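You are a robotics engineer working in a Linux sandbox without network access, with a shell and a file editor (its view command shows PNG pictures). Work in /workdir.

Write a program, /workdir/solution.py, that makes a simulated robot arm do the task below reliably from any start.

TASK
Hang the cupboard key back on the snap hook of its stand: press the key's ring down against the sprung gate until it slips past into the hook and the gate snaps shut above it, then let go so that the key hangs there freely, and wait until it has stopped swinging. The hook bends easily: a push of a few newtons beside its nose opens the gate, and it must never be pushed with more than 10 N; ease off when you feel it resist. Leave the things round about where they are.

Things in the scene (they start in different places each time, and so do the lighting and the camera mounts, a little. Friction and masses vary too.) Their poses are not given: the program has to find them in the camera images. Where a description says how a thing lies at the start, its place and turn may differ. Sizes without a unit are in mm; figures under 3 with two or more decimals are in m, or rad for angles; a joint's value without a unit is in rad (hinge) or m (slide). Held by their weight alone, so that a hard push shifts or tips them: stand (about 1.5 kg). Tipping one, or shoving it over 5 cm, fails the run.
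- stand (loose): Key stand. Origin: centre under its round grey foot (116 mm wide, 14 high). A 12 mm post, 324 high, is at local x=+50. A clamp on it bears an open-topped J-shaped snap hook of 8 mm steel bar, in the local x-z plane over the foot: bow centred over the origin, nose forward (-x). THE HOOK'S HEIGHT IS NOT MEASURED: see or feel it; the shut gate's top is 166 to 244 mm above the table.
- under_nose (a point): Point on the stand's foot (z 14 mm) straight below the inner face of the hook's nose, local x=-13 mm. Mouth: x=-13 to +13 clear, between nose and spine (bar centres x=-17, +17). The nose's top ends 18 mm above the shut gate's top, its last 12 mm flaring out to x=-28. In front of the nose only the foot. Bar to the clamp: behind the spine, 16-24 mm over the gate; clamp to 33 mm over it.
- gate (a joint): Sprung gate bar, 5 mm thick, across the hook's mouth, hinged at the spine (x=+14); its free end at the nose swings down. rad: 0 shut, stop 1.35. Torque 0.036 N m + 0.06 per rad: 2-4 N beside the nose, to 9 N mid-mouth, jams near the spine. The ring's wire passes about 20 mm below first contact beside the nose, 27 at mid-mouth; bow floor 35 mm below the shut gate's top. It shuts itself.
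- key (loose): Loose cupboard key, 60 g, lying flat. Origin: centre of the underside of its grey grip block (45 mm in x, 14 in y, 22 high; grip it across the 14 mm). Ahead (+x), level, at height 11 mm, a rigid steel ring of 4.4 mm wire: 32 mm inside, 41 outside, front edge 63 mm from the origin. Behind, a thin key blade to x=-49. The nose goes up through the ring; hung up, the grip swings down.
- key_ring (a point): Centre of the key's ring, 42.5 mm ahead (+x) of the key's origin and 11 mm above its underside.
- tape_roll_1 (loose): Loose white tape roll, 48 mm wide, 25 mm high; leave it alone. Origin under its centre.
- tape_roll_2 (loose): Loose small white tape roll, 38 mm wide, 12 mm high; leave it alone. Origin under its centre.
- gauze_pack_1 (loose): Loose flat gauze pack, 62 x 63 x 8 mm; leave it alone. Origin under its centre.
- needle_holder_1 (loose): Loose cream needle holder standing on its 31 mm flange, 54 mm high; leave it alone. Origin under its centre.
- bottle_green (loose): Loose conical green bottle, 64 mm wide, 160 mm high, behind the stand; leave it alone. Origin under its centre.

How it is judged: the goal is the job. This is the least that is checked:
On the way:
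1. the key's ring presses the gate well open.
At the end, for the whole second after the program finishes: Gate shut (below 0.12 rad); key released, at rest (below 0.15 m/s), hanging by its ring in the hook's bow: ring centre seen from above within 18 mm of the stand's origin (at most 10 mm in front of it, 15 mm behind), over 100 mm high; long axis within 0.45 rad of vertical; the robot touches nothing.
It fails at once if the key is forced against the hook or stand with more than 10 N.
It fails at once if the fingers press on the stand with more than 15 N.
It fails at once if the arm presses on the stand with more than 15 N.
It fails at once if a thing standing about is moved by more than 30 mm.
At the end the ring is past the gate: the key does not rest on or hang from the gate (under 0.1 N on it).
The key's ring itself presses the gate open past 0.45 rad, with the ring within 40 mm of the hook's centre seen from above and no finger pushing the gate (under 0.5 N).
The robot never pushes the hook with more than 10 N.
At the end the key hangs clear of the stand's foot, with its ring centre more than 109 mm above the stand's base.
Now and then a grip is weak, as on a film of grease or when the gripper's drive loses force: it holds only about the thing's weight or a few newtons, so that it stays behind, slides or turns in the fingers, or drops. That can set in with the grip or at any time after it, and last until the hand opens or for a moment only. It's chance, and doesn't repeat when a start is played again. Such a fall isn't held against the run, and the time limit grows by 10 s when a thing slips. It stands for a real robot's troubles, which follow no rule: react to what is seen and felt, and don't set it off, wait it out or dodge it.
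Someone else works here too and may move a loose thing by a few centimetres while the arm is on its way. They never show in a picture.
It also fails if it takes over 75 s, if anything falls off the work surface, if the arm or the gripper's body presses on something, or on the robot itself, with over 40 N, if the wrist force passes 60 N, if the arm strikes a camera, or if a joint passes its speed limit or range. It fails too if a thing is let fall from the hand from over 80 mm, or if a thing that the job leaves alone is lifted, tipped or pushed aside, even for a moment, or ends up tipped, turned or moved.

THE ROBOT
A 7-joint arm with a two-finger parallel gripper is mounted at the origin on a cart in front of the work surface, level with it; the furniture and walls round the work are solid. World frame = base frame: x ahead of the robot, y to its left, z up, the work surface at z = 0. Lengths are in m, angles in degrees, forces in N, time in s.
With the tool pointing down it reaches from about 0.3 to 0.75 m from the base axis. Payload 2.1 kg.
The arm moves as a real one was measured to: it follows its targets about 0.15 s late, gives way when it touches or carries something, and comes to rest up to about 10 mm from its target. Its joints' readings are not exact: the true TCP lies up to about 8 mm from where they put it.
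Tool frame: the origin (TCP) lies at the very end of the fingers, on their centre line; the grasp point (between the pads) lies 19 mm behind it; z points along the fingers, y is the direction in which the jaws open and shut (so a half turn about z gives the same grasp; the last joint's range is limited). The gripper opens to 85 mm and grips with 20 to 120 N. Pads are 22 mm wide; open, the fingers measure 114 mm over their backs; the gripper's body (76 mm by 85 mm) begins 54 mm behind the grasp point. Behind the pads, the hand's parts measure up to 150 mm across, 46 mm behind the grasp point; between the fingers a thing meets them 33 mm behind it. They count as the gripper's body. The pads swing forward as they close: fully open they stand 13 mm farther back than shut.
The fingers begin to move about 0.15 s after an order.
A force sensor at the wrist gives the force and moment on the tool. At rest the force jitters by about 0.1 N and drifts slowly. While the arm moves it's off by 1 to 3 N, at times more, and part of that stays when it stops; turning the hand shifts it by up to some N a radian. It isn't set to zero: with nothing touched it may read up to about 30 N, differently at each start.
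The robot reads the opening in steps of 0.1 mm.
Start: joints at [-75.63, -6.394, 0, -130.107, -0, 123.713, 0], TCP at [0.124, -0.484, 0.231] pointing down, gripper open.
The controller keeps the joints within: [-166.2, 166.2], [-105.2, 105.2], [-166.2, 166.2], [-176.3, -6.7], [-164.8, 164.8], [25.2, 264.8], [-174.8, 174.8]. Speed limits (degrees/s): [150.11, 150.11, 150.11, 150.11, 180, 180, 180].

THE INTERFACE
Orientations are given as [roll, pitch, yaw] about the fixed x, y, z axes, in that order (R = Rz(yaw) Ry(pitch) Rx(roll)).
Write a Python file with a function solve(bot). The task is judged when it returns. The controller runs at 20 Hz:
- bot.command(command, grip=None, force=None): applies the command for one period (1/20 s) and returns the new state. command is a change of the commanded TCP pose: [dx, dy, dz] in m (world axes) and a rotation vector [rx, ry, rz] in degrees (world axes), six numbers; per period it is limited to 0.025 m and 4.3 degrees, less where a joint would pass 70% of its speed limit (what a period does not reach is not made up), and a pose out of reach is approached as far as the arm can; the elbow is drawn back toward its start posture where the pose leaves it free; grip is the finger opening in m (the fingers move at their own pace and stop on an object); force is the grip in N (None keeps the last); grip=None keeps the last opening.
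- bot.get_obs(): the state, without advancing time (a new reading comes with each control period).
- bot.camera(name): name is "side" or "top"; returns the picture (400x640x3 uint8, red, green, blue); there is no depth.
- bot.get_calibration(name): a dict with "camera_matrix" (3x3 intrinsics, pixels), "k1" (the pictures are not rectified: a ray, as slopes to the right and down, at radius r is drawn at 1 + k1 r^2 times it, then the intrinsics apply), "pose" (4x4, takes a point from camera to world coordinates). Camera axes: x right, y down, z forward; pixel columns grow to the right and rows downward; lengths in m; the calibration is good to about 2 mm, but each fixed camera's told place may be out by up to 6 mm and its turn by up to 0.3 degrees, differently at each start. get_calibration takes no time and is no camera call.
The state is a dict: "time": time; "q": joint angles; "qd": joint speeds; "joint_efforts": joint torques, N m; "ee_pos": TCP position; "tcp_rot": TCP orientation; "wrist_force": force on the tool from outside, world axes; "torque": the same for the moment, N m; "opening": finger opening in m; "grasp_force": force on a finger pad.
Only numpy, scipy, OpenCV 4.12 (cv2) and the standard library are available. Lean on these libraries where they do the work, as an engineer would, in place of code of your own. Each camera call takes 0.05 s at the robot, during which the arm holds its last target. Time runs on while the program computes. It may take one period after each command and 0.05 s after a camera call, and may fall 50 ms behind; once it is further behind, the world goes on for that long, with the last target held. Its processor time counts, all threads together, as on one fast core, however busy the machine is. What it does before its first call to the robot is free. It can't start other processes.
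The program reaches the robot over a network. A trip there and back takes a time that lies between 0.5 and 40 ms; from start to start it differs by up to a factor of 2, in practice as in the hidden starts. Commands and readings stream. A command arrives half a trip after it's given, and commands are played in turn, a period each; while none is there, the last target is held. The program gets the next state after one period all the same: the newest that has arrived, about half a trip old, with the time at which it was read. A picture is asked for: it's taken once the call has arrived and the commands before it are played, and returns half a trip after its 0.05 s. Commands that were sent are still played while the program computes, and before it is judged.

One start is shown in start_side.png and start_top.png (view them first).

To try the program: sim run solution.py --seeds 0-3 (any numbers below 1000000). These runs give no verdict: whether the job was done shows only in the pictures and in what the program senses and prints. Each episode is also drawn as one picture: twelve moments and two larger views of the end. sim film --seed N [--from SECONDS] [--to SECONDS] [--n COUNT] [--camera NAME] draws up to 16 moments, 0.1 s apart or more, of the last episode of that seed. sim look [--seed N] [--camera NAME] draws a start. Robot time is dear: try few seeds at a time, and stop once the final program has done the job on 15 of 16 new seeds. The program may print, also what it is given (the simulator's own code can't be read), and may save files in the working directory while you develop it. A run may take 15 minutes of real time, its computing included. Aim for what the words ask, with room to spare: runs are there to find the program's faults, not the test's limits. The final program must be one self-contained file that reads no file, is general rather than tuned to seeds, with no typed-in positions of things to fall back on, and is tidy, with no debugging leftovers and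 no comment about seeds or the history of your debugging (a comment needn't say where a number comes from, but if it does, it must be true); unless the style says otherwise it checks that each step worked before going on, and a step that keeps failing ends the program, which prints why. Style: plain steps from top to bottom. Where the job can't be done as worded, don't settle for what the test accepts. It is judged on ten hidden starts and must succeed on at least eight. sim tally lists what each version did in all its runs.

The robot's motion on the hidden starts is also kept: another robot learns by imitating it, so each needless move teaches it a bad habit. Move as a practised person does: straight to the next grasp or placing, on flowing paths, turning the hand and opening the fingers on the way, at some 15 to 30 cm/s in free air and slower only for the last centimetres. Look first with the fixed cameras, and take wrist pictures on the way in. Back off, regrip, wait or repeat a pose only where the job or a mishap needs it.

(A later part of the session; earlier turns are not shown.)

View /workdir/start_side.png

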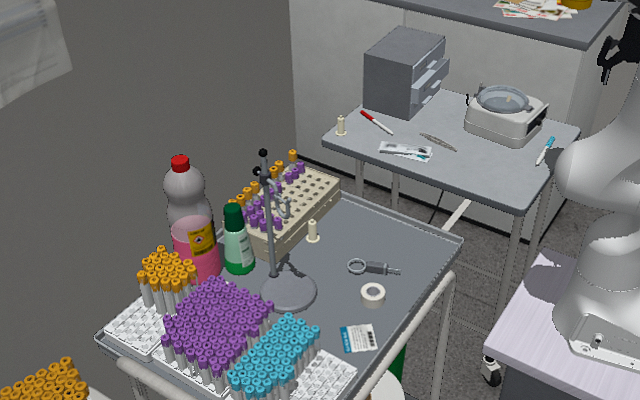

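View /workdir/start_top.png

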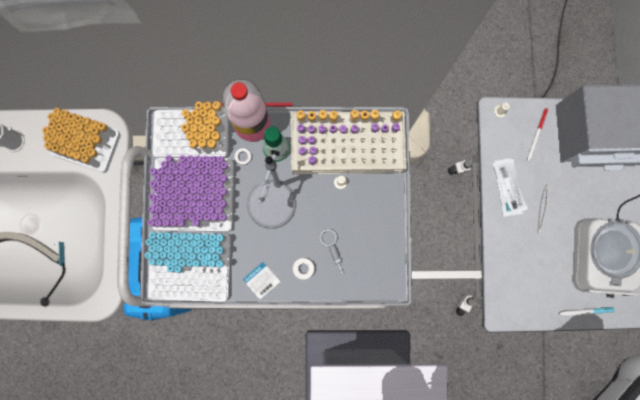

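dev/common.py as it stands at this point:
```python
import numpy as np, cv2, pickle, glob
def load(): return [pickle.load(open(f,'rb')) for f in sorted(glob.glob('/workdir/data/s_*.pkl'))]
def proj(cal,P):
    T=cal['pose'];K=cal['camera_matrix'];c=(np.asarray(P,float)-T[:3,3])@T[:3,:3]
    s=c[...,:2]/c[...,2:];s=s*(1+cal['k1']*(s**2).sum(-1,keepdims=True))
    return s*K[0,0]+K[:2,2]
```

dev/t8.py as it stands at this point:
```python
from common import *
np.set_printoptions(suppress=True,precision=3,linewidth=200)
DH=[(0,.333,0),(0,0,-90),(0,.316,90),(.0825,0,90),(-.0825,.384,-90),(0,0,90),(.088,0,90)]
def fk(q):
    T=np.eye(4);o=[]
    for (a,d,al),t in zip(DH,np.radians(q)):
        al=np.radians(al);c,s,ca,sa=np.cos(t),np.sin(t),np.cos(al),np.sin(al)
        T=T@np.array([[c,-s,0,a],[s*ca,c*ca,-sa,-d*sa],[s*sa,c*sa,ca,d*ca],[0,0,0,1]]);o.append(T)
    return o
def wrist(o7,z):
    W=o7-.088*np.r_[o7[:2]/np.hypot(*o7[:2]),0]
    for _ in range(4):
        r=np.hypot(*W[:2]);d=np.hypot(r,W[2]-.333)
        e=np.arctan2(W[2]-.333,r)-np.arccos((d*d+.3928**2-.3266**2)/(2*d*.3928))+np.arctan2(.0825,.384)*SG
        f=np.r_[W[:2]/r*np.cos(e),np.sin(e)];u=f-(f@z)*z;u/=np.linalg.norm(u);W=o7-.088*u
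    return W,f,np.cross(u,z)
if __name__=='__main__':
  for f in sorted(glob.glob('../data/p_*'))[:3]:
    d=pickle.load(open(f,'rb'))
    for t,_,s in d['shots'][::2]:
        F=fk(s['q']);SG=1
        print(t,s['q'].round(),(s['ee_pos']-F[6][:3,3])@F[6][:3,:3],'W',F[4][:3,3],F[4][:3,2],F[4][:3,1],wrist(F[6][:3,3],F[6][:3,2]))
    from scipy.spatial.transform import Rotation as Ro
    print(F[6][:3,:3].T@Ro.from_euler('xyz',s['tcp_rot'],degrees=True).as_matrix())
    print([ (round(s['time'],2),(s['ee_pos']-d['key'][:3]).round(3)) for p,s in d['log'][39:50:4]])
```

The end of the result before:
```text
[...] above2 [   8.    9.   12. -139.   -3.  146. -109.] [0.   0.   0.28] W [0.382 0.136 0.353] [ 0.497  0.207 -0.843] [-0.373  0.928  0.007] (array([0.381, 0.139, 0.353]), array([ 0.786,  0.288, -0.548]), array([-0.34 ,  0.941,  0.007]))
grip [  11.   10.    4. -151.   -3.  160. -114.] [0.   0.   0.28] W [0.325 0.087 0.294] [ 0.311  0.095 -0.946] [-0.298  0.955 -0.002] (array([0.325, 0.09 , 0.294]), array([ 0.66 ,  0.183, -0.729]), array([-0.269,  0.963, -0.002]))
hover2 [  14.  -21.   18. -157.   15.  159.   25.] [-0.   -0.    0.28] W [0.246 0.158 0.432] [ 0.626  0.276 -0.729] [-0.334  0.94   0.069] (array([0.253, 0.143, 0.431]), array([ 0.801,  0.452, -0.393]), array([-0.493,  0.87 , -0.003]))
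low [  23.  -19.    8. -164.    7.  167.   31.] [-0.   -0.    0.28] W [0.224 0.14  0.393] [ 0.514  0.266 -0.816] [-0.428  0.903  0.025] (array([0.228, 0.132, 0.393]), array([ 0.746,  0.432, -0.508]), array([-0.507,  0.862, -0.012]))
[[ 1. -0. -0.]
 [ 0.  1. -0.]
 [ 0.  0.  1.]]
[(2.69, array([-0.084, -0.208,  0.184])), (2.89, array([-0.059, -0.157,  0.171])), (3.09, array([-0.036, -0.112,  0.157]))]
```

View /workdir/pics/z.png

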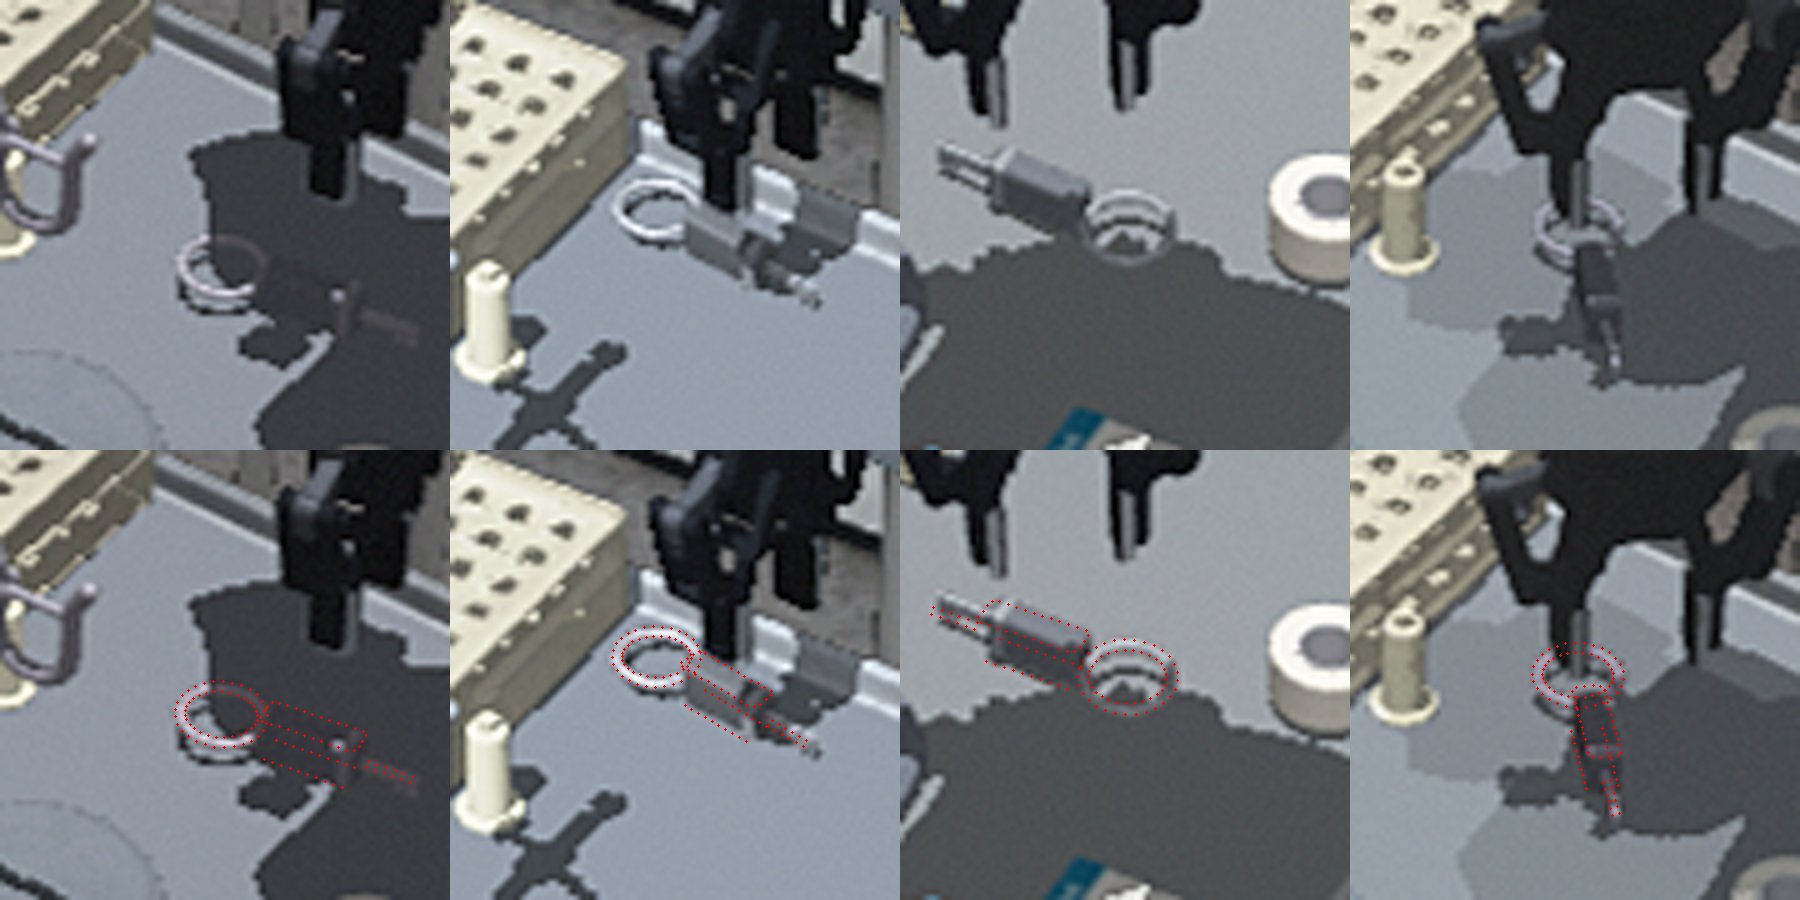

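```bash
cd /workdir; cat > solution.py <<'E'
"""Hang the cupboard key on the snap hook of its stand.

The stand and the key are found by matching outline models to both fixed cameras. The key is
picked up and held in front of the hook, with the hand leaning back so that both cameras see the
ring. Measuring ring and hook in the same pictures cancels the errors of the cameras and the arm.
The ring is then led over the nose and pressed past the gate under a force limit, and let go.

Lengths are in m (model outlines in mm), angles in degrees, forces in N.
"""
from collections import namedtuple

import cv2
import numpy as np
from scipy import ndimage
from scipy.interpolate import BPoly
from scipy.spatial.distance import cdist
from scipy.spatial.transform import Rotation

cv2.setNumThreads(1)

MM = 1e-3
PERIOD = 0.05
UP = np.array([0.0, 0.0, 1.0])
WORK_AREA = np.array([(0.30, 0.70), (-0.12, 0.38)])  # x and y range that is searched

RING_AHEAD = 42.5 * MM    # ring centre ahead of the grip block's centre
RING_RADIUS = 18.2 * MM   # to the middle of the wire
RING_HEIGHT = 11 * MM     # of a key lying flat

OPEN = 44 * MM
GRIP_FORCE = 80
PRESS_LIMIT = 6.0         # stop pressing on the hook at this force
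ATTEMPTS = 5

# Way of the ring's front wire in the hook's plane: (x, z) from the middle of the shut gate's top.
WIRE_HOVER = np.array([-40, 46]) * MM
WIRE_BEND = np.array([-8.5, 42]) * MM
WIRE_ENTRY = np.array([-8.5, 9]) * MM
WIRE_SEATED = np.array([-7, -28]) * MM
WIRE_PAST_GATE = -20 * MM

# Least match scores at which a thing counts as seen.
STAND_SEEN, KEY_SEEN, KEY_SEEN_FROM_SIDE, HELD_KEY_SEEN, HUNG_KEY_SEEN = 140, 75, 25, 55, 30


class Mishap(Exception):
    """A step did not work, but the job can be tried again."""


class GiveUp(Exception):
    """The job cannot go on."""


def turn(axis, degrees):
    return Rotation.from_euler(axis, degrees, degrees=True).as_matrix()


def wrap(degrees):
    return (degrees + 180) % 360 - 180


def unit(vectors):
    return vectors / np.linalg.norm(vectors, axis=-1, keepdims=True)


# ------------------------------------------------------------------ models of the things
# A model has one row per sample, in the thing's own frame: point (3), direction of the
# outline there (3), distance of the outline beside the point, and how much it counts
# to find there an edge along that direction, brightness, and clutter.

def line(path, step=4, beside=0, edge=0, bright=0, clutter=0):
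    """Evenly spaced samples along a polyline."""
    path = np.asarray(path, float)
    along = np.r_[0, np.cumsum(np.linalg.norm(np.diff(path, axis=0), axis=1))]
    stops = np.linspace(0, along[-1], max(2, round(along[-1] / step) + 1))
    ends = np.stack([np.interp(stops, along, column) for column in path.T], 1)
    return np.c_[(ends[1:] + ends[:-1]) / 2 * MM, unit(np.diff(ends, axis=0)),
                 np.tile([beside * MM, edge, bright, clutter], (len(ends) - 1, 1))]


def bar(path, radius, step=4, bright=0):
    """A round bar: an edge on either flank and, if asked for, a bright middle."""
    flanks = [line(path, step, beside=side * radius, edge=1) for side in (1, -1)]
    return np.vstack(flanks + ([line(path, step, bright=bright)] if bright else []))


def circle(centre, radius, start=0, stop=360, plane=(0, 1)):
    angles = np.radians(np.linspace(start, stop, 49))
    points = np.tile(np.asarray(centre, float), (len(angles), 1))
    points[:, plane] += radius * np.c_[np.cos(angles), np.sin(angles)]
    return points


def ball(centre, radius):
    """A black ball: edges all round its outline, and dark just inside it."""
    rim = line(circle(centre, 1), step=0.5, beside=radius, edge=2)
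    inside = line(circle(centre, 1), step=0.5, beside=radius - 3, bright=-2)
    rim[:, :3] = inside[:, :3] = np.array(centre) * MM
    return np.vstack([rim, inside])


def placed(model, position, rotation):
    return np.c_[model[:, :3] @ rotation.T + position, model[:, 3:6] @ rotation.T, model[:, 6:]]


# Stand: origin under the foot's centre. Hook: origin over that, level with the shut gate's top.
FOOT = np.vstack([line(circle((0, 0, z), 58), step=10, edge=0.7) for z in (0, 10)])
POST = np.vstack([bar([(50, 0, 30), (50, 0, 305)], 6, step=14), ball((50, 0, 315), 8)])
HOOK = np.vstack([
    bar([(-25, 0, 15), (-17, 0, 2), *circle((0, 0, -22), 17, 180, 360, (0, 2)),
         (17, 0, 10), (22, 0, 20)], 4),                                  # nose, bow and spine
    bar([(22, 0, 20), (38, 0, 20)], 4, bright=1),                        # bar to the clamp
    bar([(-12, 0, -2.5), (12, 0, -2.5)], 2.5, bright=1),                 # gate
    bar([(50, 0, 10), (50, 0, 30)], 11),                                 # clamp
    bar([(62, 0, 20), (72, 0, 20)], 3),                                  # its screw
    line(circle((76, 0, 20), 10, plane=(1, 2)), edge=1),                 # and black knob
    line(circle((76, 0, 20), 6, plane=(1, 2)), bright=-1)])

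# Key: origin in the ring's centre.
RING_PATH = circle((0, 0, 0), RING_RADIUS / MM)
LONE_RING = np.vstack([bar(RING_PATH, 2.2, step=7, bright=1),
                       line(circle((0, 0, 0), 33), step=17, clutter=-0.8)])
KEY = np.vstack([
    bar(RING_PATH, 2.2, bright=1),
    bar([(-91, 0, 0), (-67, 0, 0)], 1.5, bright=1),                      # blade
    line([(-65, -7, 11), (-20, -7, 11), (-20, 7, 11), (-65, 7, 11), (-65, -7, 11)], edge=1),
    *[line([(-63, y, -11), (-22, y, -11)], edge=0.7) for y in (-7, 7)]])
LYING_KEY = np.vstack([
    KEY,
    *[line([(-59, y, -3), (-24, y, -3)], bright=-1) for y in (-7, 7)],   # block's shaded sides
    line([(-63, -6, 11), (-63, 6, 11)], bright=2),                       # collar
    line(circle((0, 0, 0), 6), clutter=-1),                              # bare table in the ring
    line([(-95, -22, 0), (-35, -26, 0), *circle((0, 0, 0), 33, -120, 120), (-35, 26, 0), (-95, 22, 0)],
         step=8, clutter=-0.9)])                                         # and round the key
HELD_KEY = KEY[np.abs(KEY[:, 0] + RING_AHEAD) > 14 * MM]                 # without what the pads hide


def stand_model(stand):
    """stand: x, y, height of the shut gate's top, yaw."""
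    x, y, height, yaw = stand
    rotation = turn("z", yaw)
    return np.vstack([placed(FOOT, (x, y, 0), rotation), placed(POST, (x, y, 0), rotation),
                      placed(HOOK, (x, y, height), rotation)])


def lying_key_model(key):
    """key: ring centre x, y, z, and yaw."""
    return placed(LYING_KEY, key[:3], turn("z", key[3]))


def on_hook(stand, xz):
    """World position of a point in the hook's plane."""
    return stand[:3] + turn("z", stand[3]) @ (xz[0], 0, xz[1])


def front_wire(stand, key_axes):
    """From the ring's centre to the part of its wire that enters the hook."""
    ahead, across, _ = turn("z", stand[3]).T
    way = unit(np.cross(across, key_axes[..., 2]))
    return RING_RADIUS * way * np.sign(way @ ahead)[..., None]


# ------------------------------------------------------------------ matching models to pictures

class Camera:
    def __init__(self, bot, name):
        calibration = bot.get_calibration(name)
        self.bot, self.name = bot, name
        self.matrix, self.k1 = calibration["camera_matrix"], calibration["k1"]
        self.axes = calibration["pose"][:3, :3]
        self.place = calibration["pose"][:3, 3].copy()

    def shoot(self):
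        return self.bot.camera(self.name)

    def project(self, points):
        """Pixels of world points, and the pixels per metre there."""
        local = (points - self.place) @ self.axes
        slope = local[:, :2] / local[:, 2:]
        slope *= 1 + self.k1 * (slope ** 2).sum(1, keepdims=True)
        return slope * self.matrix[0, 0] + self.matrix[:2, 2], self.matrix[0, 0] / local[:, 2]

    def draw(self, model):
        """Pixel of each sample, and its weights for the four layers of a View."""
        pixels, scale = self.project(model[:, :3])
        way = self.project(model[:, :3] + MM * model[:, 3:6])[0] - pixels
        length = np.linalg.norm(way, axis=1) + 1e-9
        nx, ny = -way[:, 1] / length, way[:, 0] / length
        edge = model[:, 7] * np.minimum(1, 2 * length / (scale * MM))  # little for a bar seen end on
        return (pixels + np.c_[nx, ny] * (model[:, 6] * scale)[:, None],
                np.c_[edge * (nx * nx - ny * ny), edge * 2 * nx * ny, model[:, 8:]])

    def window(self, points, margin):
        """Rows and columns of the picture that show these points, with a margin in m."""
        pixels, scale = self.project(np.atleast_2d(points))
        x0, y0 = np.clip(pixels.min(0) - margin * scale.max(), 0, (600, 360)).astype(int)
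        x1, y1 = np.maximum(pixels.max(0) + margin * scale.max(), (x0 + 20, y0 + 20)).astype(int)
        return slice(y0, y1), slice(x0, x1)


class View:
    """The part of a picture round some points, enlarged twice, as four layers: edge direction
    (cosine and sine of twice its angle), local brightness, and clutter.
    Given an earlier picture as background, only what has changed since then counts."""

    def __init__(self, camera, picture, points, margin, background=None):
        self.camera = camera
        window = camera.window(points, margin)
        self.corner = np.array([window[1].start, window[0].start])
        levels = 170 * np.log(picture[window] + np.float32(20))  # keeps contrast in shadows
        big = cv2.resize(levels, None, fx=2, fy=2, interpolation=cv2.INTER_CUBIC)
        gx, gy = (cv2.Sobel(big, -1, dx, 1 - dx, scale=0.25) for dx in (1, 0))
        xx, yy, xy, grey = (cv2.transform(layer, np.full((1, 3), 1 / 3))
                            for layer in (gx * gx, gy * gy, gx * gy, big))
        strength = np.sqrt(xx + yy + 9)
        gain = 1 / (strength * (strength + 6))
        relief = grey - cv2.GaussianBlur(grey, (0, 0), 3.5)
        self.fine = cv2.merge([(xx - yy) * gain, 2 * xy * gain, relief / (np.abs(relief) + 9),
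                               (xx + yy) * gain])
        if background is not None:
            change = cv2.absdiff(picture[window], background[window]).mean(2, dtype=np.float32)
            change = cv2.resize(cv2.dilate(change, np.ones((3, 3))), None, fx=2, fy=2)
            self.fine *= np.clip((change - 3) / 5, 0, 1)[..., None]
        self.coarse = cv2.GaussianBlur(self.fine, (0, 0), 1.4)

    def match(self, pixels, weights, coarse):
        """Score of each try; pixels is tries x samples x 2."""
        at = pixels.astype(np.float32, copy=False) * 2 + np.float32(0.5 - 2 * self.corner)
        found = cv2.remap(self.coarse if coarse else self.fine, at, None, cv2.INTER_LINEAR)
        return found.reshape(len(at), -1) @ weights.astype(np.float32).ravel()


def sweep(views, build, places):
    """Score of the model build(place) at each of the places; it is drawn only once."""
    centre = places.mean(0, keepdims=True)
    model, total = build(centre[0]), 0
    for view in views:
        pixels, weights = view.camera.draw(model)
        middle, scale = view.camera.project(centre)
        moved, scales = view.camera.project(places)
        shapes = np.float32(scales / scale)[:, None, None] * np.float32(pixels - middle)
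        total = total + view.match(np.float32(moved)[:, None] + shapes, weights, True)
    return total


def fit(views, build, start, spans, tries=300):
    """The parameters within about spans of start for which build(parameters) matches best,
    and their score."""
    best, spans = np.array(start, float), np.array(spans, float)
    random = np.random.default_rng(0)
    for stage, width in enumerate((1, 0.4, 0.22, 0.12, 0.06)):
        if stage in (0, 2):  # the pixels move linearly with small changes of the parameters
            origin = best
            models = [build(origin + step) for step in np.vstack([0 * spans, np.diag(0.1 * spans)])]
            drawn = [[view.camera.draw(model) for model in models] for view in views]
        steps = random.uniform(-width, width, (tries if stage == 0 else 100, len(best)))
        steps[0] = 0
        steps += (best - origin) / np.where(spans, spans, 1)
        scores = 0
        for view, ((pixels, weights), *others) in zip(views, drawn):
            slopes = np.float32([10 * (other - pixels).ravel() for other, _ in others])
            moved = np.float32(steps) @ slopes + np.float32(pixels.ravel())
            scores = scores + view.match(moved.reshape(len(steps), -1, 2), weights, stage < 2)
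        best = origin + spans * steps[np.argsort(-scores)[:1 if stage < 2 else 4]].mean(0)
    return best, scores.max()


def highest(fits):
    return max(fits, key=lambda found: found[1])


def peaks(views, model, area, height, count):
    """The best separate places for a round model within an x and y range."""
    x, y = np.meshgrid(np.arange(*area[0], 3 * MM), np.arange(*area[1], 3 * MM))
    places = np.c_[x.ravel(), y.ravel(), np.full(x.size, height)]
    scores = sweep(views, lambda at: placed(model, at, np.eye(3)), places)
    tops = np.flatnonzero(scores == ndimage.maximum_filter(scores.reshape(x.shape), 5).ravel())
    return places[tops[np.argsort(-scores[tops])[:count]]]


def key_guesses(views, rings, yaws):
    """A lying key for each ring place, at its best yaw; the best matches come first."""
    scores = np.array([sweep(views, lambda at: lying_key_model((*at, yaw)), rings) for yaw in yaws])
    return np.c_[rings, yaws[scores.argmax(0)]][np.argsort(-scores.max(0))]


Held = namedtuple("Held", "ring axes")  # the ring's centre and the key's axes, in the tool frame


class Eyes:
    """Both cameras, and where the stand was last seen."""

    def __init__(self, bot):
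        self.bot = bot
        self.top, self.side = self.cameras = [Camera(bot, "top"), Camera(bot, "side")]
        self.first_pictures = self.stand = None

    def whole_views(self, pictures):
        corners = np.stack(np.meshgrid(*WORK_AREA, (0, 0.33)), -1).reshape(-1, 3)
        return [View(camera, picture, corners, 0.02) for camera, picture in zip(self.cameras, pictures)]

    def survey(self):
        """First look: finds the stand, makes the cameras agree on it, and returns the key."""
        self.first_pictures = [camera.shoot() for camera in self.cameras]
        top, side = views = self.whole_views(self.first_pictures)

        mid_height, height_span = 0.205, 0.045
        guesses = [((*foot[:2], mid_height, yaw),
                    sweep([top], lambda at: stand_model((*at[:2], mid_height, yaw)), foot[None])[0])
                   for foot in peaks([top], FOOT, WORK_AREA, 0, 4) for yaw in range(-72, 73, 4)]
        stand, _ = fit([top], stand_model, highest(guesses)[0], (6 * MM, 6 * MM, height_span, 6), 800)

        across = self.side.axes[:, :2]  # the side camera's error is taken as a shift along these
        upright = placed(np.vstack([FOOT, POST]), (*stand[:2], 0), turn("z", stand[3]))
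        shift, _ = fit([side], lambda s: placed(upright, across @ s, np.eye(3)), (0, 0), (0.03, 0.03), 2000)

        def shifted(p):
            return placed(stand_model((*stand[:2], p[2], stand[3])), across @ p[:2], np.eye(3))

        (*_, stand[2]), _ = fit([side], shifted, (*shift, mid_height), (0, 0, height_span))
        stand, _ = fit([top], stand_model, stand, (4 * MM, 4 * MM, 0, 5))
        (*shift, stand[2]), _ = fit([side], shifted, (*shift, stand[2]), (5 * MM, 5 * MM, 5 * MM))

        # Share the disagreement between both cameras by least squares.
        share = np.r_[np.linalg.lstsq(np.vstack([np.eye(2), across[:2].T]), np.r_[0, 0, shift], None)[0], 0]
        self.top.place += share
        self.side.place += share - across @ shift
        self.stand, score = fit(views, stand_model, stand + np.r_[share, 0], (2 * MM, 2 * MM, 2 * MM, 4))
        if score < STAND_SEEN:
            raise GiveUp("the stand cannot be seen")
        return self.search_key(views, 0)

    def search_key(self, views, raised):
        """The key anywhere on the table, or up to `raised` above it; None if it is not seen."""
        rings = peaks(views, LONE_RING, WORK_AREA, RING_HEIGHT + raised / 3, 16)
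        key, score = highest(fit(views, lying_key_model, guess, (6 * MM, 6 * MM, raised, 9))
                             for guess in key_guesses(views, rings, np.arange(0, 360, 8))[:4])
        return key if score > KEY_SEEN else None

    def find_dropped_key(self):
        return self.search_key(self.whole_views([camera.shoot() for camera in self.cameras]), 10 * MM)

    def follow_stand(self, cameras, pictures):
        """Takes note if the stand has been moved. Returns the views of it."""
        outline = stand_model(self.stand)[:, :3]
        views = [View(camera, picture, outline, 0.05) for camera, picture in zip(cameras, pictures)]
        score = sweep(views, lambda at: stand_model((*at, self.stand[3])), self.stand[None, :3])[0]
        if score < 45 * len(views):
            rough, _ = fit(views, stand_model, self.stand, (0.05, 0.05, 0, 12), 3000)
            stand, new_score = fit(views, stand_model, rough, (5 * MM, 5 * MM, 0, 8))
            if new_score > STAND_SEEN * len(views) / 2:
                self.stand = stand
        return views

    def follow_key(self, key):
        """Looks from the side, under the hand, where the key and the stand are now."""
        picture = self.side.shoot()
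        self.follow_stand([self.side], [picture])
        views = [View(self.side, picture, key[:3], 0.15)]
        rings = peaks(views, LONE_RING, key[:2, None] + (-0.05, 0.05), key[2], 16)
        rings = np.vstack([key[:3], rings[np.linalg.norm(rings - key[:3], axis=1) < 0.05]])
        guesses = key_guesses(views, rings, key[3] + np.arange(-24, 25, 8))
        spans = (5 * MM, 5 * MM, 0, 6)
        found, score = highest(fit(views, lying_key_model, guess, spans, 100) for guess in guesses[:2])
        if score < KEY_SEEN_FROM_SIDE:
            return None
        unmoved = np.linalg.norm(found[:2] - key[:2]) < 5 * MM and abs(found[3] - key[3]) < 8
        return key if unmoved else found

    def measure_held_key(self, held, reach):
        """Where the key sits in the hand, within `reach` of where it is expected; None if it is
        not there. The stand is measured again in the same pictures."""
        pictures = [self.top.shoot()]
        position, axes = tool_frame(self.bot.get_obs())
        pictures.append(self.side.shoot())
        stand_views = self.follow_stand(self.cameras, pictures)
        self.stand, _ = fit(stand_views, stand_model, self.stand, (2 * MM, 2 * MM, 0, 2), 100)

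        ring = position + axes @ held.ring
        views = [View(camera, picture, ring, 0.125, background)
                 for camera, picture, background in zip(self.cameras, pictures, self.first_pictures)]

        def pitched(pitch):
            return held.axes @ turn("y", pitch)

        def build(p):
            return placed(HELD_KEY, p[:3], axes @ pitched(p[3]))

        rough, _ = fit(views, build, (*ring, 0), (reach, reach, reach, 0), 3000)
        found, score = fit(views, build, rough, (4 * MM, 4 * MM, 4 * MM, 15), 600)
        found, score = fit(views, build, found, (2 * MM, 2 * MM, 2 * MM, 6))
        if score < HELD_KEY_SEEN:
            return None
        return Held((found[:3] - position) @ axes, pitched(found[3]))

    def key_hangs(self, picture):
        """Whether the side picture shows the key hanging from the hook's bow."""
        wire = on_hook(self.stand, (0, -33 * MM))
        views = [View(self.side, picture, wire, 0.13, self.first_pictures[1])]

        def build(p):
            axes = turn("z", self.stand[3] + p[3]) @ turn("y", p[4] - 90)
            return placed(KEY, p[:3] - RING_RADIUS * axes[:, 0], axes)

        spans = (5 * MM, 5 * MM, 4 * MM, 15, 8)
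        _, score = highest(fit(views, build, (*wire, twist, 0), spans, 600) for twist in (-30, 0, 30))
        return score > HUNG_KEY_SEEN


# ------------------------------------------------------------------ the arm
# A pose is the TCP's x, y, z, the hand's lean (a level rotation vector, x and y), and its yaw.
# The yaw is not wrapped, so that it also says which way round the wrist is wound.

# Balls that cover the hand and the last link: centre in the tool frame, and radius.
HAND = np.array([(0, 22, -15, 20), (0, -22, -15, 20), (0, 42, -65, 28), (0, -42, -65, 28),
                 (0, 0, -110, 45), (0, 0, -160, 45), (0, 0, -210, 50), (50, 50, -195, 30),
                 (0, 0, -280, 60)]) * MM
SHOULDER_HEIGHT, UPPER_ARM, FOREARM, FOREARM_KINK = 0.333, 0.3266, 0.3928, np.radians(12.1)
WRIST_OFFSET, HAND_LENGTH = 0.088, 0.28
LEAST_REACH, MOST_TWIST = 0.25, 160  # shoulder to wrist; last joint


def tool_axes(poses):
    lean = Rotation.from_rotvec(poses[..., 3:6] * (1, 1, 0), degrees=True)
    yaw = Rotation.from_rotvec(poses[..., 3:6] * (0, 0, 1), degrees=True)
    return (lean * yaw).as_matrix() * (1, -1, -1)


def tool_frame(state):
    return state["ee_pos"], turn("xyz", state["tcp_rot"])


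def bearing(points):
    return np.degrees(np.arctan2(points[..., 1], points[..., 0]))


def posture(poses):
    """For each pose, with the elbow up: the centres of balls that cover hand and wrist, their
    radii, the distance from shoulder to wrist, and the last joint's angle."""
    axes = tool_axes(poses)
    along = axes[:, :, 2]
    wrist = root = poses[:, :3] - HAND_LENGTH * along
    for _ in range(4):
        radial, rise = np.hypot(wrist[:, 0], wrist[:, 1]), wrist[:, 2] - SHOULDER_HEIGHT
        reach = np.hypot(radial, rise)
        bend = np.arccos(np.clip((reach ** 2 + FOREARM ** 2 - UPPER_ARM ** 2) / (2 * reach * FOREARM), -1, 1))
        slope = np.arctan2(rise, radial) - np.minimum(bend, np.radians(45))
        forearm = np.c_[wrist[:, :2] * (np.cos(slope) / radial)[:, None], np.sin(slope)]
        outward = unit(forearm - along * (forearm * along).sum(1, keepdims=True))
        wrist = root - WRIST_OFFSET * outward
    left = np.cross(outward, along)
    centres = np.concatenate([poses[:, None, :3] + HAND[:, :3] @ axes.transpose(0, 2, 1),
                              np.stack([wrist, wrist + 0.075 * left], 1)], 1)
    upright_twist = bearing(poses) - poses[:, 5]
    twist = np.degrees(np.arctan2(-(axes[:, :, 0] * left).sum(1), (axes[:, :, 0] * outward).sum(1)))
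    return centres, np.r_[HAND[:, 3], 0.06, 0.06], reach, upright_twist + wrap(twist - upright_twist)


def awkwardness(poses, stand):
    """For each pose, by how much (m) it comes too near the stand or the arm's own limits."""
    centres, radii, reach, twist = posture(poses)
    solid = stand_model(stand)[len(FOOT)::5, :3]
    gaps = cdist(centres.reshape(-1, 3), solid).min(1).reshape(len(poses), -1) - radii - 8 * MM
    return (np.maximum(0, 30 * MM - gaps.min(1)) + 2 * np.maximum(0, LEAST_REACH - reach)
            + 5 * MM * np.maximum(0, np.abs(twist) - MOST_TWIST))


def lifted(pose, offset):
    return pose + np.r_[offset, 0, 0, 0]


def curve(controls, count=120):
    return BPoly(np.asarray(controls)[:, None], [0, 1])(np.linspace(0, 1, count))


def route(start, lead_out, lead_in, goal, stand):
    """A smooth path that leaves along lead_out, arrives from lead_in and bends round the stand."""
    first = lifted(start, lead_out)
    last = lifted(goal, lead_in)

    def controls(bulge):
        middle = lifted((first + last) / 2, bulge)
        return [start, first, middle, middle, last, goal]

    straight = curve(controls((0, 0, 0)), 24)
    trouble = awkwardness(straight, stand)
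    if trouble.max() <= max(trouble[0], trouble[-1]) + 2 * MM:
        return curve(controls((0, 0, 0)))
    bulges = [(x, y, z) for x in (0, -0.06, -0.12, -0.2) for y in (-0.08, 0, 0.08, 0.18, 0.3) for z in (0, 0.1, 0.25)]
    paths = np.array([curve(controls(bulge), 24) for bulge in bulges])
    lengths = np.linalg.norm(np.diff(paths[..., :3], axis=1), axis=2).sum(1)
    trouble = awkwardness(paths.reshape(-1, 6), stand).reshape(len(paths), -1).sum(1)
    return curve(controls(bulges[np.argmin(lengths + 10 * trouble)]))


class Arm:
    """Leads the hand along paths, and trims away what the arm falls short of its target."""
    ACCELERATION = 0.6   # m/s^2
    TURN_RATE = 75       # degrees/s
    LAG = 0.12           # s, after one period's delay

    def __init__(self, bot):
        self.bot = bot
        self.state = bot.get_obs()
        self.pose = np.r_[self.state["ee_pos"], 0, 0, self.state["tcp_rot"][2]]
        self.expected = self.pose.copy()
        self.sent = tool_frame(self.state)
        self.trim, self.turn_trim = np.zeros(3), np.zeros(3)
        self.tip = np.zeros(3)  # the point in the tool frame that is steered exactly
        self.speed = 0.0
        self.grip = self.state["opening"]
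        self.forces = [self.state["wrist_force"]]
        self.zero = self.forces[0]

    def step(self, pose):
        position = pose[:3] + self.trim
        axes = Rotation.from_rotvec(self.turn_trim).as_matrix() @ tool_axes(pose)
        rotation = Rotation.from_matrix(axes @ self.sent[1].T).as_rotvec(degrees=True)
        before = self.state["time"]
        self.state = self.bot.command(np.r_[position - self.sent[0], rotation], self.grip, GRIP_FORCE)
        self.sent = position, axes
        self.forces = self.forces[-3:] + [self.state["wrist_force"]]

        behind = self.pose - self.expected
        self.expected += behind * (1 - np.exp(-(self.state["time"] - before) / self.LAG))
        self.pose = np.array(pose)
        # Trim only as fast as the lag model can be trusted: hardly at all in quick moves.
        calm = 1 / (1 + (np.linalg.norm(behind[:3]) / 0.015) ** 2 + (np.linalg.norm(behind[3:]) / 3) ** 2)
        at, actual = tool_frame(self.state)
        wanted = tool_axes(self.expected)
        self.error = self.expected[:3] + wanted @ self.tip - at - actual @ self.tip
        self.trim = np.clip(self.trim + 0.2 * calm * self.error, -0.02, 0.02)
        twist = Rotation.from_matrix(wanted @ actual.T).as_rotvec()
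        self.turn_trim = np.clip(self.turn_trim + 0.05 * calm * twist, -0.1, 0.1)

    def glide(self, path, speed, end_speed=0.0):
        """Yields the poses along a path, one per period, with smooth changes of speed."""
        steps = np.diff(path, axis=0)
        lengths = np.maximum(np.linalg.norm(steps[:, :3], axis=1),
                             np.linalg.norm(steps[:, 3:], axis=1) * speed / self.TURN_RATE)
        along = np.r_[0, np.cumsum(lengths)]
        done = 0
        while done < along[-1]:
            braking = np.sqrt(end_speed ** 2 + self.ACCELERATION * (along[-1] - done))
            slower = self.speed - self.ACCELERATION * PERIOD
            self.speed = min(self.speed + self.ACCELERATION * PERIOD, max(speed, slower), braking)
            done += max(self.speed, 0.005) * PERIOD
            yield np.array([np.interp(done, along, column) for column in path.T])
        self.speed = end_speed

    def move(self, path, speed, end_speed=0.0, stop=lambda: False):
        """Follows a path. Returns False if it was cut short because stop() became true."""
        for pose in self.glide(path, speed, end_speed):
            self.step(pose)
            if stop():
                self.speed = 0.0
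                return False
        return True

    def wait(self, seconds, until=lambda: False):
        for _ in range(round(seconds / PERIOD)):
            self.step(self.pose)
            if until():
                break

    def relax(self):
        """Takes the place where the hand is as its target, so that it stops pushing."""
        at, actual = tool_frame(self.state)
        self.pose[:3] = at + (actual - tool_axes(self.pose)) @ self.tip
        self.expected = self.pose.copy()

    def zero_force(self):
        self.zero = np.mean(self.forces, 0)

    def force(self):
        return self.forces[-1] - self.zero

    def holds_key(self):
        return self.state["opening"] > 7 * MM


# ------------------------------------------------------------------ choosing how to hold the hand

def unwound(poses):
    """The poses with the yaw that keeps the last joint within half a turn."""
    poses = poses.copy()
    poses[:, 5] = bearing(poses) - wrap(bearing(poses) - poses[:, 5])
    return poses


def plan_grasp(key, stand, flip):
    """The pose that grips the key's block, leaning only if the stand is in the way, how the key
    will then be held, and a cost. flip is the hand's yaw from the key's: 0 or 180."""
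    key_axes = turn("z", key[3])
    roll, pitch = np.stack(np.meshgrid(np.arange(-15, 16, 5), np.arange(-24, 25, 6)), -1).reshape(-1, 2).T
    poses = np.zeros((len(roll), 6))
    poses[:, 3:5] = np.outer(roll, key_axes[:2, 0]) + np.outer(pitch, key_axes[:2, 1])
    poses[:, 5] = key[3] + flip
    behind_ring, past_middle = RING_AHEAD + 2 * MM, 5 * MM
    raised = 18 * MM * np.sin(np.radians(np.abs(roll))) + 10 * MM * np.sin(np.radians(np.abs(pitch)))
    poses[:, :3] = (key[:3] - behind_ring * key_axes[:, 0] + past_middle * tool_axes(poses)[:, :, 2]
                    + np.outer(raised, UP))
    poses = unwound(poses)
    costs = awkwardness(poses, stand) + 0.4 * MM * np.hypot(1.5 * roll, pitch)
    best = costs.argmin()
    axes = turn("x", 180) @ turn("z", flip) @ turn("y", -pitch[best])
    return poses[best], Held(behind_ring * axes[:, 0] - (0, 0, past_middle - raised[best]), axes), costs[best]


def plan_hanging(held, stand, flip, cameras):
    """The pose that holds the key in front of the hook, and a cost. The hand leans back and to
    one side so that the cameras see the ring, within the arm's reach."""
    swing, tilt = np.stack(np.meshgrid(np.arange(-10, 46, 5), np.arange(0, 36, 5)), -1).reshape(-1, 2).T
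    heading = np.radians(stand[3] + swing)
    poses = np.c_[np.zeros((len(tilt), 3)), tilt * np.sin(heading), -tilt * np.cos(heading), stand[3] + swing + flip]
    axes = tool_axes(poses)
    key_axes = axes @ held.axes
    rings = on_hook(stand, WIRE_HOVER) - front_wire(stand, key_axes)
    poses[:, :3] = rings - axes @ held.ring
    poses = unwound(poses)
    seated = poses + np.r_[on_hook(stand, WIRE_SEATED) - on_hook(stand, WIRE_HOVER), 0, 0, 0]

    centres, radii, reach, twist = posture(poses)
    costs = 2 * np.maximum(0, LEAST_REACH - np.minimum(reach, posture(seated)[2]))
    costs += 5 * MM * np.maximum(0, np.abs(twist) - MOST_TWIST)
    for camera in cameras:
        rays = unit(camera.place - rings)[:, None]
        gaps = np.linalg.norm(np.cross(centres - rings[:, None], rays), axis=2) - radii
        costs += np.maximum(0, 15 * MM - gaps[:, 2:].min(1))
    ring_tilt = np.degrees(np.arcsin(key_axes[:, 2, 0]))
    costs += 0.3 * MM * np.abs(ring_tilt - 25) + 0.15 * MM * np.abs(swing)
    return poses[costs.argmin()], costs.min()


def choose_flip(arm, eyes, key):
    """Of the two ways round to grip the key, the one with less awkwardness and less turning."""
    def cost(flip):
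        grasp, held, grasp_cost = plan_grasp(key, eyes.stand, flip)
        hover, hover_cost = plan_hanging(held, eyes.stand, flip, eyes.cameras)
        return grasp_cost + hover_cost + 0.1 * MM * (abs(grasp[5] - arm.pose[5]) + abs(hover[5] - grasp[5]))

    return min((0, 180), key=cost)


def backed_off(pose, distance):
    """The pose drawn back along the fingers."""
    return lifted(pose, -distance * tool_axes(pose)[:, 2])


# ------------------------------------------------------------------ the steps

def pick_up(arm, eyes, key, flip):
    """Goes to the key, looks once more on the way down, and grips it.
    Returns the key's place and how it is expected to sit in the hand."""
    arm.grip, arm.tip = OPEN, np.zeros(3)
    grasp, _, _ = plan_grasp(key, eyes.stand, flip)
    above = backed_off(grasp, 0.08)
    lead = min(0.1, np.linalg.norm(above[:3] - arm.pose[:3]) / 3)
    arm.move(route(arm.pose, (0, 0, 0), lead * unit(above[:3] - grasp[:3]), above, eyes.stand), 0.3, 0.08)

    key = eyes.follow_key(key)
    if key is None:
        raise Mishap("the key is not where it was")
    grasp, held, _ = plan_grasp(key, eyes.stand, flip)
    if abs(grasp[5] - arm.pose[5]) > 90:
        raise Mishap("the key now needs the other grip")

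    def touches():
        return np.linalg.norm(arm.force()) > 5

    arm.zero_force()
    near = backed_off(grasp, 0.025)
    free = (arm.move(curve([arm.pose, backed_off(grasp, 0.06), backed_off(grasp, 0.045), near]), 0.12, 0.05, touches)
            and arm.move(curve([near, grasp]), 0.05, stop=touches))
    if not free:
        arm.relax()
        if arm.pose[2] > grasp[2] + 9 * MM:
            raise Mishap("the fingers landed on something")
        arm.pose[2] += 1.5 * MM

    arm.grip = 0.0
    arm.wait(0.3)
    arm.wait(0.7, until=lambda: arm.state["grasp_force"] > GRIP_FORCE / 2 and arm.state["opening"] < 16 * MM)
    if not arm.holds_key() or arm.state["opening"] > 17 * MM:
        raise Mishap("the fingers did not close on the key's block")
    return key, held


def carry(arm, eyes, held, flip):
    """Brings the ring in front of the hook. Returns how the key is seen to sit in the hand."""
    hover, _ = plan_hanging(held, eyes.stand, flip, eyes.cameras)
    arm.tip = held.ring
    path = route(arm.pose, backed_off(arm.pose, 0.12)[:3] - arm.pose[:3],
                 turn("z", eyes.stand[3]) @ (-0.04, 0, 0.01), hover, eyes.stand)
    if not arm.move(path, 0.25, stop=lambda: not arm.holds_key()):
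        raise Mishap("the key slipped out of the fingers")
    arm.wait(0.2)
    return sight_key(eyes, held)


def sight_key(eyes, held):
    seen = eyes.measure_held_key(held, 16 * MM)
    if seen is None:
        raise Mishap("the key has shifted in the fingers")
    return seen


def wire_pose(arm, stand, held, xz):
    """The pose, turned as now, that puts the ring's front wire at a point of the hook's plane."""
    axes = tool_axes(arm.pose)
    return np.r_[on_hook(stand, xz) - front_wire(stand, axes @ held.axes) - axes @ held.ring, arm.pose[3:]]


def wire_place(arm, stand, held):
    """Where the ring's front wire is now, in the hook's frame."""
    position, axes = tool_frame(arm.state)
    wire = position + axes @ held.ring + front_wire(stand, axes @ held.axes)
    return (wire - stand[:3]) @ turn("z", stand[3])


def press_into_hook(arm, eyes, held):
    """Leads the ring over the nose and presses it down past the gate, giving way sideways and
    stopping if the hook resists. Returns whether the ring is then seen inside the bow."""
    arm.tip = held.ring
    arm.zero_force()
    bend, entry, seated = (wire_pose(arm, eyes.stand, held, xz) for xz in (WIRE_BEND, WIRE_ENTRY, WIRE_SEATED))

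    def trouble():
        return np.linalg.norm(arm.force()) > PRESS_LIMIT or not arm.holds_key()

    if arm.move(curve([arm.pose, bend, entry]), 0.06, 0.025, lambda: np.linalg.norm(arm.force()) > 3):
        way = np.zeros(3)
        for pose in arm.glide(curve([entry, seated]), 0.025):
            sideways = arm.force() * (1, 1, 0)
            way += 0.3 * MM * sideways * max(0, 1 - 2 / (np.linalg.norm(sideways) + 1e-9))
            arm.step(lifted(pose, way))
            if trouble():
                break
        else:
            arm.wait(0.2, until=trouble)
    arm.speed = 0.0
    if np.linalg.norm(arm.force()) > 3:
        arm.relax()
        arm.trim += 0.5 * MM * arm.force()
        arm.wait(0.1)
    if not arm.holds_key():
        return False
    seen = eyes.measure_held_key(held, 8 * MM)
    if seen is None:
        return False
    x, y, z = wire_place(arm, eyes.stand, seen)
    return abs(x) < 15 * MM and abs(y) < 14 * MM and z < WIRE_PAST_GATE


def back_out(arm, eyes, held):
    """Lifts the ring off the hook. Returns False if the shut gate holds it back."""
    entry, bend, hover = (wire_pose(arm, eyes.stand, held, xz) for xz in (WIRE_ENTRY, WIRE_BEND, WIRE_HOVER))
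    low = arm.pose.copy()
    entry[:3] = *low[:2], max(low[2], entry[2])
    if not arm.move(curve([low, entry]), 0.025, 0.025, stop=lambda: arm.force()[2] < -3):
        arm.relax()
        arm.move(curve([arm.pose, low]), 0.04, stop=lambda: arm.force()[2] > 3)
        return False
    arm.move(curve([entry, bend, hover]), 0.06)
    arm.wait(0.2)
    return True


def lay_down(arm, eyes, key, flip):
    """Puts a badly held key back where it lay, to grip it afresh."""
    grasp, _, _ = plan_grasp(key, eyes.stand, flip)
    above = backed_off(grasp, 0.075)
    arm.tip = np.zeros(3)
    arm.move(route(arm.pose, turn("z", eyes.stand[3]) @ (-0.04, 0, 0.01), 0.05 * UP, above, eyes.stand), 0.25, 0.06)
    arm.zero_force()
    arm.move(curve([above, grasp]), 0.06, stop=lambda: arm.force()[2] > 4)
    arm.relax()


def let_go(arm, eyes):
    """Opens the fingers, draws the hand back, and waits until the key hangs still."""
    arm.grip = OPEN
    arm.wait(0.35)
    away = lifted(backed_off(arm.pose, 0.06), turn("z", eyes.stand[3]) @ (-0.015, 0, 0.03))
    arm.move(curve([arm.pose, away]), 0.15)
    window = eyes.side.window(on_hook(eyes.stand, (0, -0.1)), 0.05)
    recent = []
    while arm.state["time"] < 70:
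        picture = eyes.side.shoot()
        recent = recent[-4:] + [cv2.blur(picture[window], (2, 2)).mean(2)]
        if len(recent) == 5 and (np.ptp(recent, axis=0) > 20).sum() < 10:
            break
        arm.wait(0.05)
    if not eyes.key_hangs(picture):
        raise Mishap("the key does not hang on the hook")


def recover_key(arm, eyes):
    """Opens the hand, moves it out of the cameras' way, and finds the key on the table."""
    arm.grip, arm.tip = OPEN, np.zeros(3)
    arm.wait(0.3)
    aside = np.array([0.36, -0.16, 0.22, 0, 0, arm.pose[5] - bearing(arm.pose) - 24])
    arm.move(route(arm.pose, backed_off(arm.pose, 0.08)[:3] - arm.pose[:3], (0, 0, 0), aside, eyes.stand), 0.3)
    key = eyes.find_dropped_key()
    if key is None:
        raise GiveUp("the key cannot be found again")
    return key


def hang_key(arm, eyes):
    key = eyes.survey()
    if key is None:
        raise GiveUp("the key cannot be seen")
    for _ in range(ATTEMPTS):
        flip = choose_flip(arm, eyes, key)
        try:
            key, held = pick_up(arm, eyes, key, flip)
            held = carry(arm, eyes, held, flip)
            if not press_into_hook(arm, eyes, held) and back_out(arm, eyes, held):
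                raise Mishap("the ring did not pass the gate")
            let_go(arm, eyes)
            return
        except Mishap as mishap:
            print(f"{arm.state['time']:.1f} s: {mishap}")
        if arm.grip == 0 and arm.holds_key() and arm.pose[2] > 0.08:
            lay_down(arm, eyes, key, flip)
        key = recover_key(arm, eyes)
    raise GiveUp(f"no success in {ATTEMPTS} attempts")


def solve(bot):
    try:
        hang_key(Arm(bot), Eyes(bot))
        print("The key hangs still on the hook.")
    except GiveUp as reason:
        print(f"Stopped: {reason}.")
E
cat > dev/wrap.py <<'E'

# ---- dev recorder
import pickle as _pk, time as _tm
_solve=solve; _fit=fit; _EV=[]
def _note(name):
    f=globals()[name] if '.' not in name else getattr(globals()[name.split('.')[0]],name.split('.')[1])
    def g(*a,**k):
        t=_B.get_obs()['time']
        r=f(*a,**k); _EV.append((name,t,_B.get_obs()['time'],r if name!='Eyes.follow_stand' else a[0].stand.copy(),_LAST[0],len(_B.pics))); return r
    if '.' in name: setattr(globals()[name.split('.')[0]],name.split('.')[1],g)
    else: globals()[name]=g
_LAST=[0]
def fit(*a,**k):
    r=_fit(*a,**k);_LAST[0]=r[1];return r
for _n in 'Eyes.survey Eyes.follow_key Eyes.follow_stand Eyes.measure_held_key Eyes.key_hangs Eyes.find_dropped_key plan_grasp plan_hanging pick_up carry press_into_hook back_out lay_down let_go wire_place'.split(): _note(_n)
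class _Bot:
    def __init__(s,b): s.b=b;s.log=[];s.pics=[]
    def get_obs(s): return s.b.get_obs()
    def get_calibration(s,n): return s.b.get_calibration(n)
    def camera(s,n):
        p=s.b.camera(n);s.pics.append((n,p,s.b.get_obs()));return p
    def command(s,c,grip=None,force=None):
        st=s.b.command(c,grip,force);a=_O['arm'];s.log.append((st,a.pose.copy(),a.trim.copy(),a.zero.copy(),grip));return st
_O={}
_hk=hang_key
def hang_key(arm,eyes):
    _O.update(arm=arm,eyes=eyes);return _hk(arm,eyes)
def solve(bot):
    global _B
    _B=_Bot(bot)
    try: _solve(_B)
    finally:
        e=_O['eyes'];cal={n:bot.get_calibration(n) for n in('top','side')}
        tag='%d'%(cal['top']['pose'][0,3]*1e6%1e5)
        ev=[(n,a,b,tuple(tuple(x) if isinstance(x,tuple) else x for x in r) if isinstance(r,tuple) else r,s,k) for n,a,b,r,s,k in _EV]
        pics=_B.pics if len(_B.pics)<30 else _B.pics[:24]+_B.pics[-3:]
        _pk.dump(dict(log=_B.log,pics=pics,ev=ev,cal=cal,stand=e.stand,places=[c.place for c in e.cameras]),open('/workdir/data/r_%s.pkl'%tag,'wb'))
        np.set_printoptions(suppress=True,precision=1,linewidth=200)
        print('tag',tag,'stand',e.stand*[1e3,1e3,1e3,1])
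        for n,a,b,r,s,k in _EV:
            if n=='Eyes.measure_held_key': print(' %.2f-%.2f held'%(a,b),None if r is None else (r.ring*1e3,round(np.degrees(np.arcsin(r.axes[2,0])),1)),round(s))
            if n=='wire_place': print('   wire',r*1e3)
            if n in('Eyes.follow_key','Eyes.survey','Eyes.find_dropped_key'): print(' %.2f-%.2f'%(a,b),n,None if r is None else r*[1e3,1e3,1e3,1])
            if n in('press_into_hook','let_go','back_out','Eyes.key_hangs'): print(' %.2f-%.2f'%(a,b),n,r,round(s))
E
cat > dev/go.sh <<'E'
cd /workdir; cat solution.py dev/wrap.py $2 > dev/rec.py; sim run dev/rec.py --seeds $1
E
cat > dev/t9.py <<'E'
import sys;sys.path.insert(0,'/workdir')
from common import load,pickle,glob
from solution import *
import solution as S,time
from t8 import fk
np.set_printoptions(suppress=True,precision=1,linewidth=200)
class B:
    def __init__(s,d):s.d=d
    def get_calibration(s,n):return s.d[n+'_cal']
    def camera(s,n):return s.d[n][0]
    def get_obs(s):return s.d['obs']
for d in load():
    b=B(d);e=Eyes(b);a=Arm(b);t=time.time();k=e.survey();t1=time.time();f=choose_flip(a,e,k);g,h,c=plan_grasp(k,e.stand,f);hv,c2=plan_hanging(h,e.stand,f,e.cameras)
    p=route(a.pose,(0,0,0),.1*UP,backed_off(g,.08),e.stand);t2=time.time();p2=route(g,.12*UP,turn('z',e.stand[3])@(-.04,0,.01),hv,e.stand);t3=time.time()
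    m=[1e3,1e3,1e3,1,1,1]
    print(e.stand*m[:4],k*m[:4],f,'grasp',g[3:],round(c*1e3),'hover',np.hypot(*hv[3:5]).round(),wrap(hv[5]-f-e.stand[3]).round(),round(c2*1e3),'tw',posture(np.array([g,hv]))[3],'awk',awkwardness(p,e.stand).max().round(3),awkwardness(p2,e.stand).max().round(3),np.round([t1-t,t2-t1,t3-t2],2)*100)
for f in sorted(glob.glob('../data/p_*')):
    d=pickle.load(open(f,'rb'))
    for p,s in d['log'][110::100]:
        c,r,re,tw=posture(p[None]);F=fk(s['q']);print(tw,s['q'][6].round(),re*1e3,(np.linalg.norm(F[4][:3,3]-[0,0,.333])*1e3).round(),(c[0,-1]-F[4][:3,3]-.075*F[4][:3,1])*1e3)
E
cd dev; OMP_NUM_THREADS=1 python3 t9.py
```

```text
[456.4  58.7 217.1   8. ] [463.6 167.4  11.  156.2] 180 grasp [-16.1   0.6 -23.8] 9 hover 15.0 15.0 3 tw [ 59.3 157.5] awk 0.0 0.005 [154.   3.   2.]
[517.4 273.  191.6  20.4] [419.9 167.2  11.  181.8] 180 grasp [ 0.  -0.   1.8] 0 hover 25.0 -5.0 1 tw [  18.2 -156.3] awk 0.0 0.0 [51.  1.  0.]
[506.5 250.8 210.4 -17.5] [557.2 -11.5  11.  353.8] 0 grasp [ 0.   0.  -6.2] 0 hover 25.0 30.0 5 tw [ 5.4 31.3] awk 0.0 0.0 [54.  1.  0.]
[489.  189.8 172.6   3.7] [499.8  27.8  11.    7.3] 0 grasp [0.  0.  7.3] 0 hover 25.0 5.0 1 tw [-4.5 26.6] awk 0.0 0.003 [49.  1.  2.]
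[514.8 216.3 169.9  -9.7] [504.8  90.2  11.    7.7] 0 grasp [0.  0.  7.7] 0 hover 25.0 20.0 3 tw [ 2.7 29.2] awk 0.0 0.0 [45.  1.  0.]
[522.8 262.1 172.6  15. ] [516.   42.5  11.  314.2] 0 grasp [  0.    0.  -45.8] 0 hover 25.0 0.0 0 tw [54.5 23.7] awk 0.0 0.0 [45.  1.  0.]
[492.1 170.5 242.5  -6.7] [470.   -1.7  11.   -0.6] 0 grasp [ 0.   0.  -0.6] 0 hover 25.0 15.0 2 tw [ 0.5 23. ] awk 0.0 0.0 [44.  1.  0.]
[500.7 254.4 234.1  13.1] [501.7  30.1  11.  324.7] 0 grasp [  0.    0.  -35.3] 0 hover 25.0 0.0 0 tw [42.1 25.8] awk 0.0 0.0 [45.  1.  0.]
[472.  147.7 188.6 -12.8] [466.3  17.9  11.  163.3] 180 grasp [ -0.    0.  -16.7] 0 hover 20.0 20.0 7 tw [  17.3 -157.9] awk 0.0 0.0 [50.  1.  2.]
[531.8 231.6 205.6  -1.3] [504.8 107.7  11.   28.8] 0 grasp [ 0.   0.  28.8] 0 hover 25.0 15.0 2 tw [-18.3  21.8] awk 0.0 0.0 [79.  1.  0.]
[489.9 263.9 170.4  11.6] [451.7  86.9  11.  120.3] 180 grasp [ -0.    0.  -59.7] 0 hover 25.0 0.0 0 tw [  65.6 -146.1] awk 0.0 0.0 [47.  1.  0.]
[445.3 179.6 176.7 -21.6] [455.3  39.2  11.  224.4] 0 grasp [   4.2   -4.3 -135.6] 2 hover 20.0 30.0 7 tw [137.2  30.1] awk 0.0 0.003 [47.  1.  2.]
[-1.9] 1.0 [357.5] 359.0 [ 2.3  7.1 -2. ]
[28.9] 18.0 [247.8] 248.0 [ -4.8 -18.6  -4.8]
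[4.3] 8.0 [442.2] 442.0 [ 5.5  7.1 -2.5]
[44.6] 45.0 [357.2] 354.0 [-2.2  7.   1.3]
[-167.6] -114.0 [337.3] 339.0 [-0.7  3.4 -2.7]
[14.8] 25.0 [300.5] 309.0 [-18.4 -18.1 -19.5]
[45.9] 51.0 [414.1] 414.0 [ 6.2  7.8 -2.3]
[25.6] 24.0 [298.] 300.0 [-2.8 -1.9 -3.1]
```

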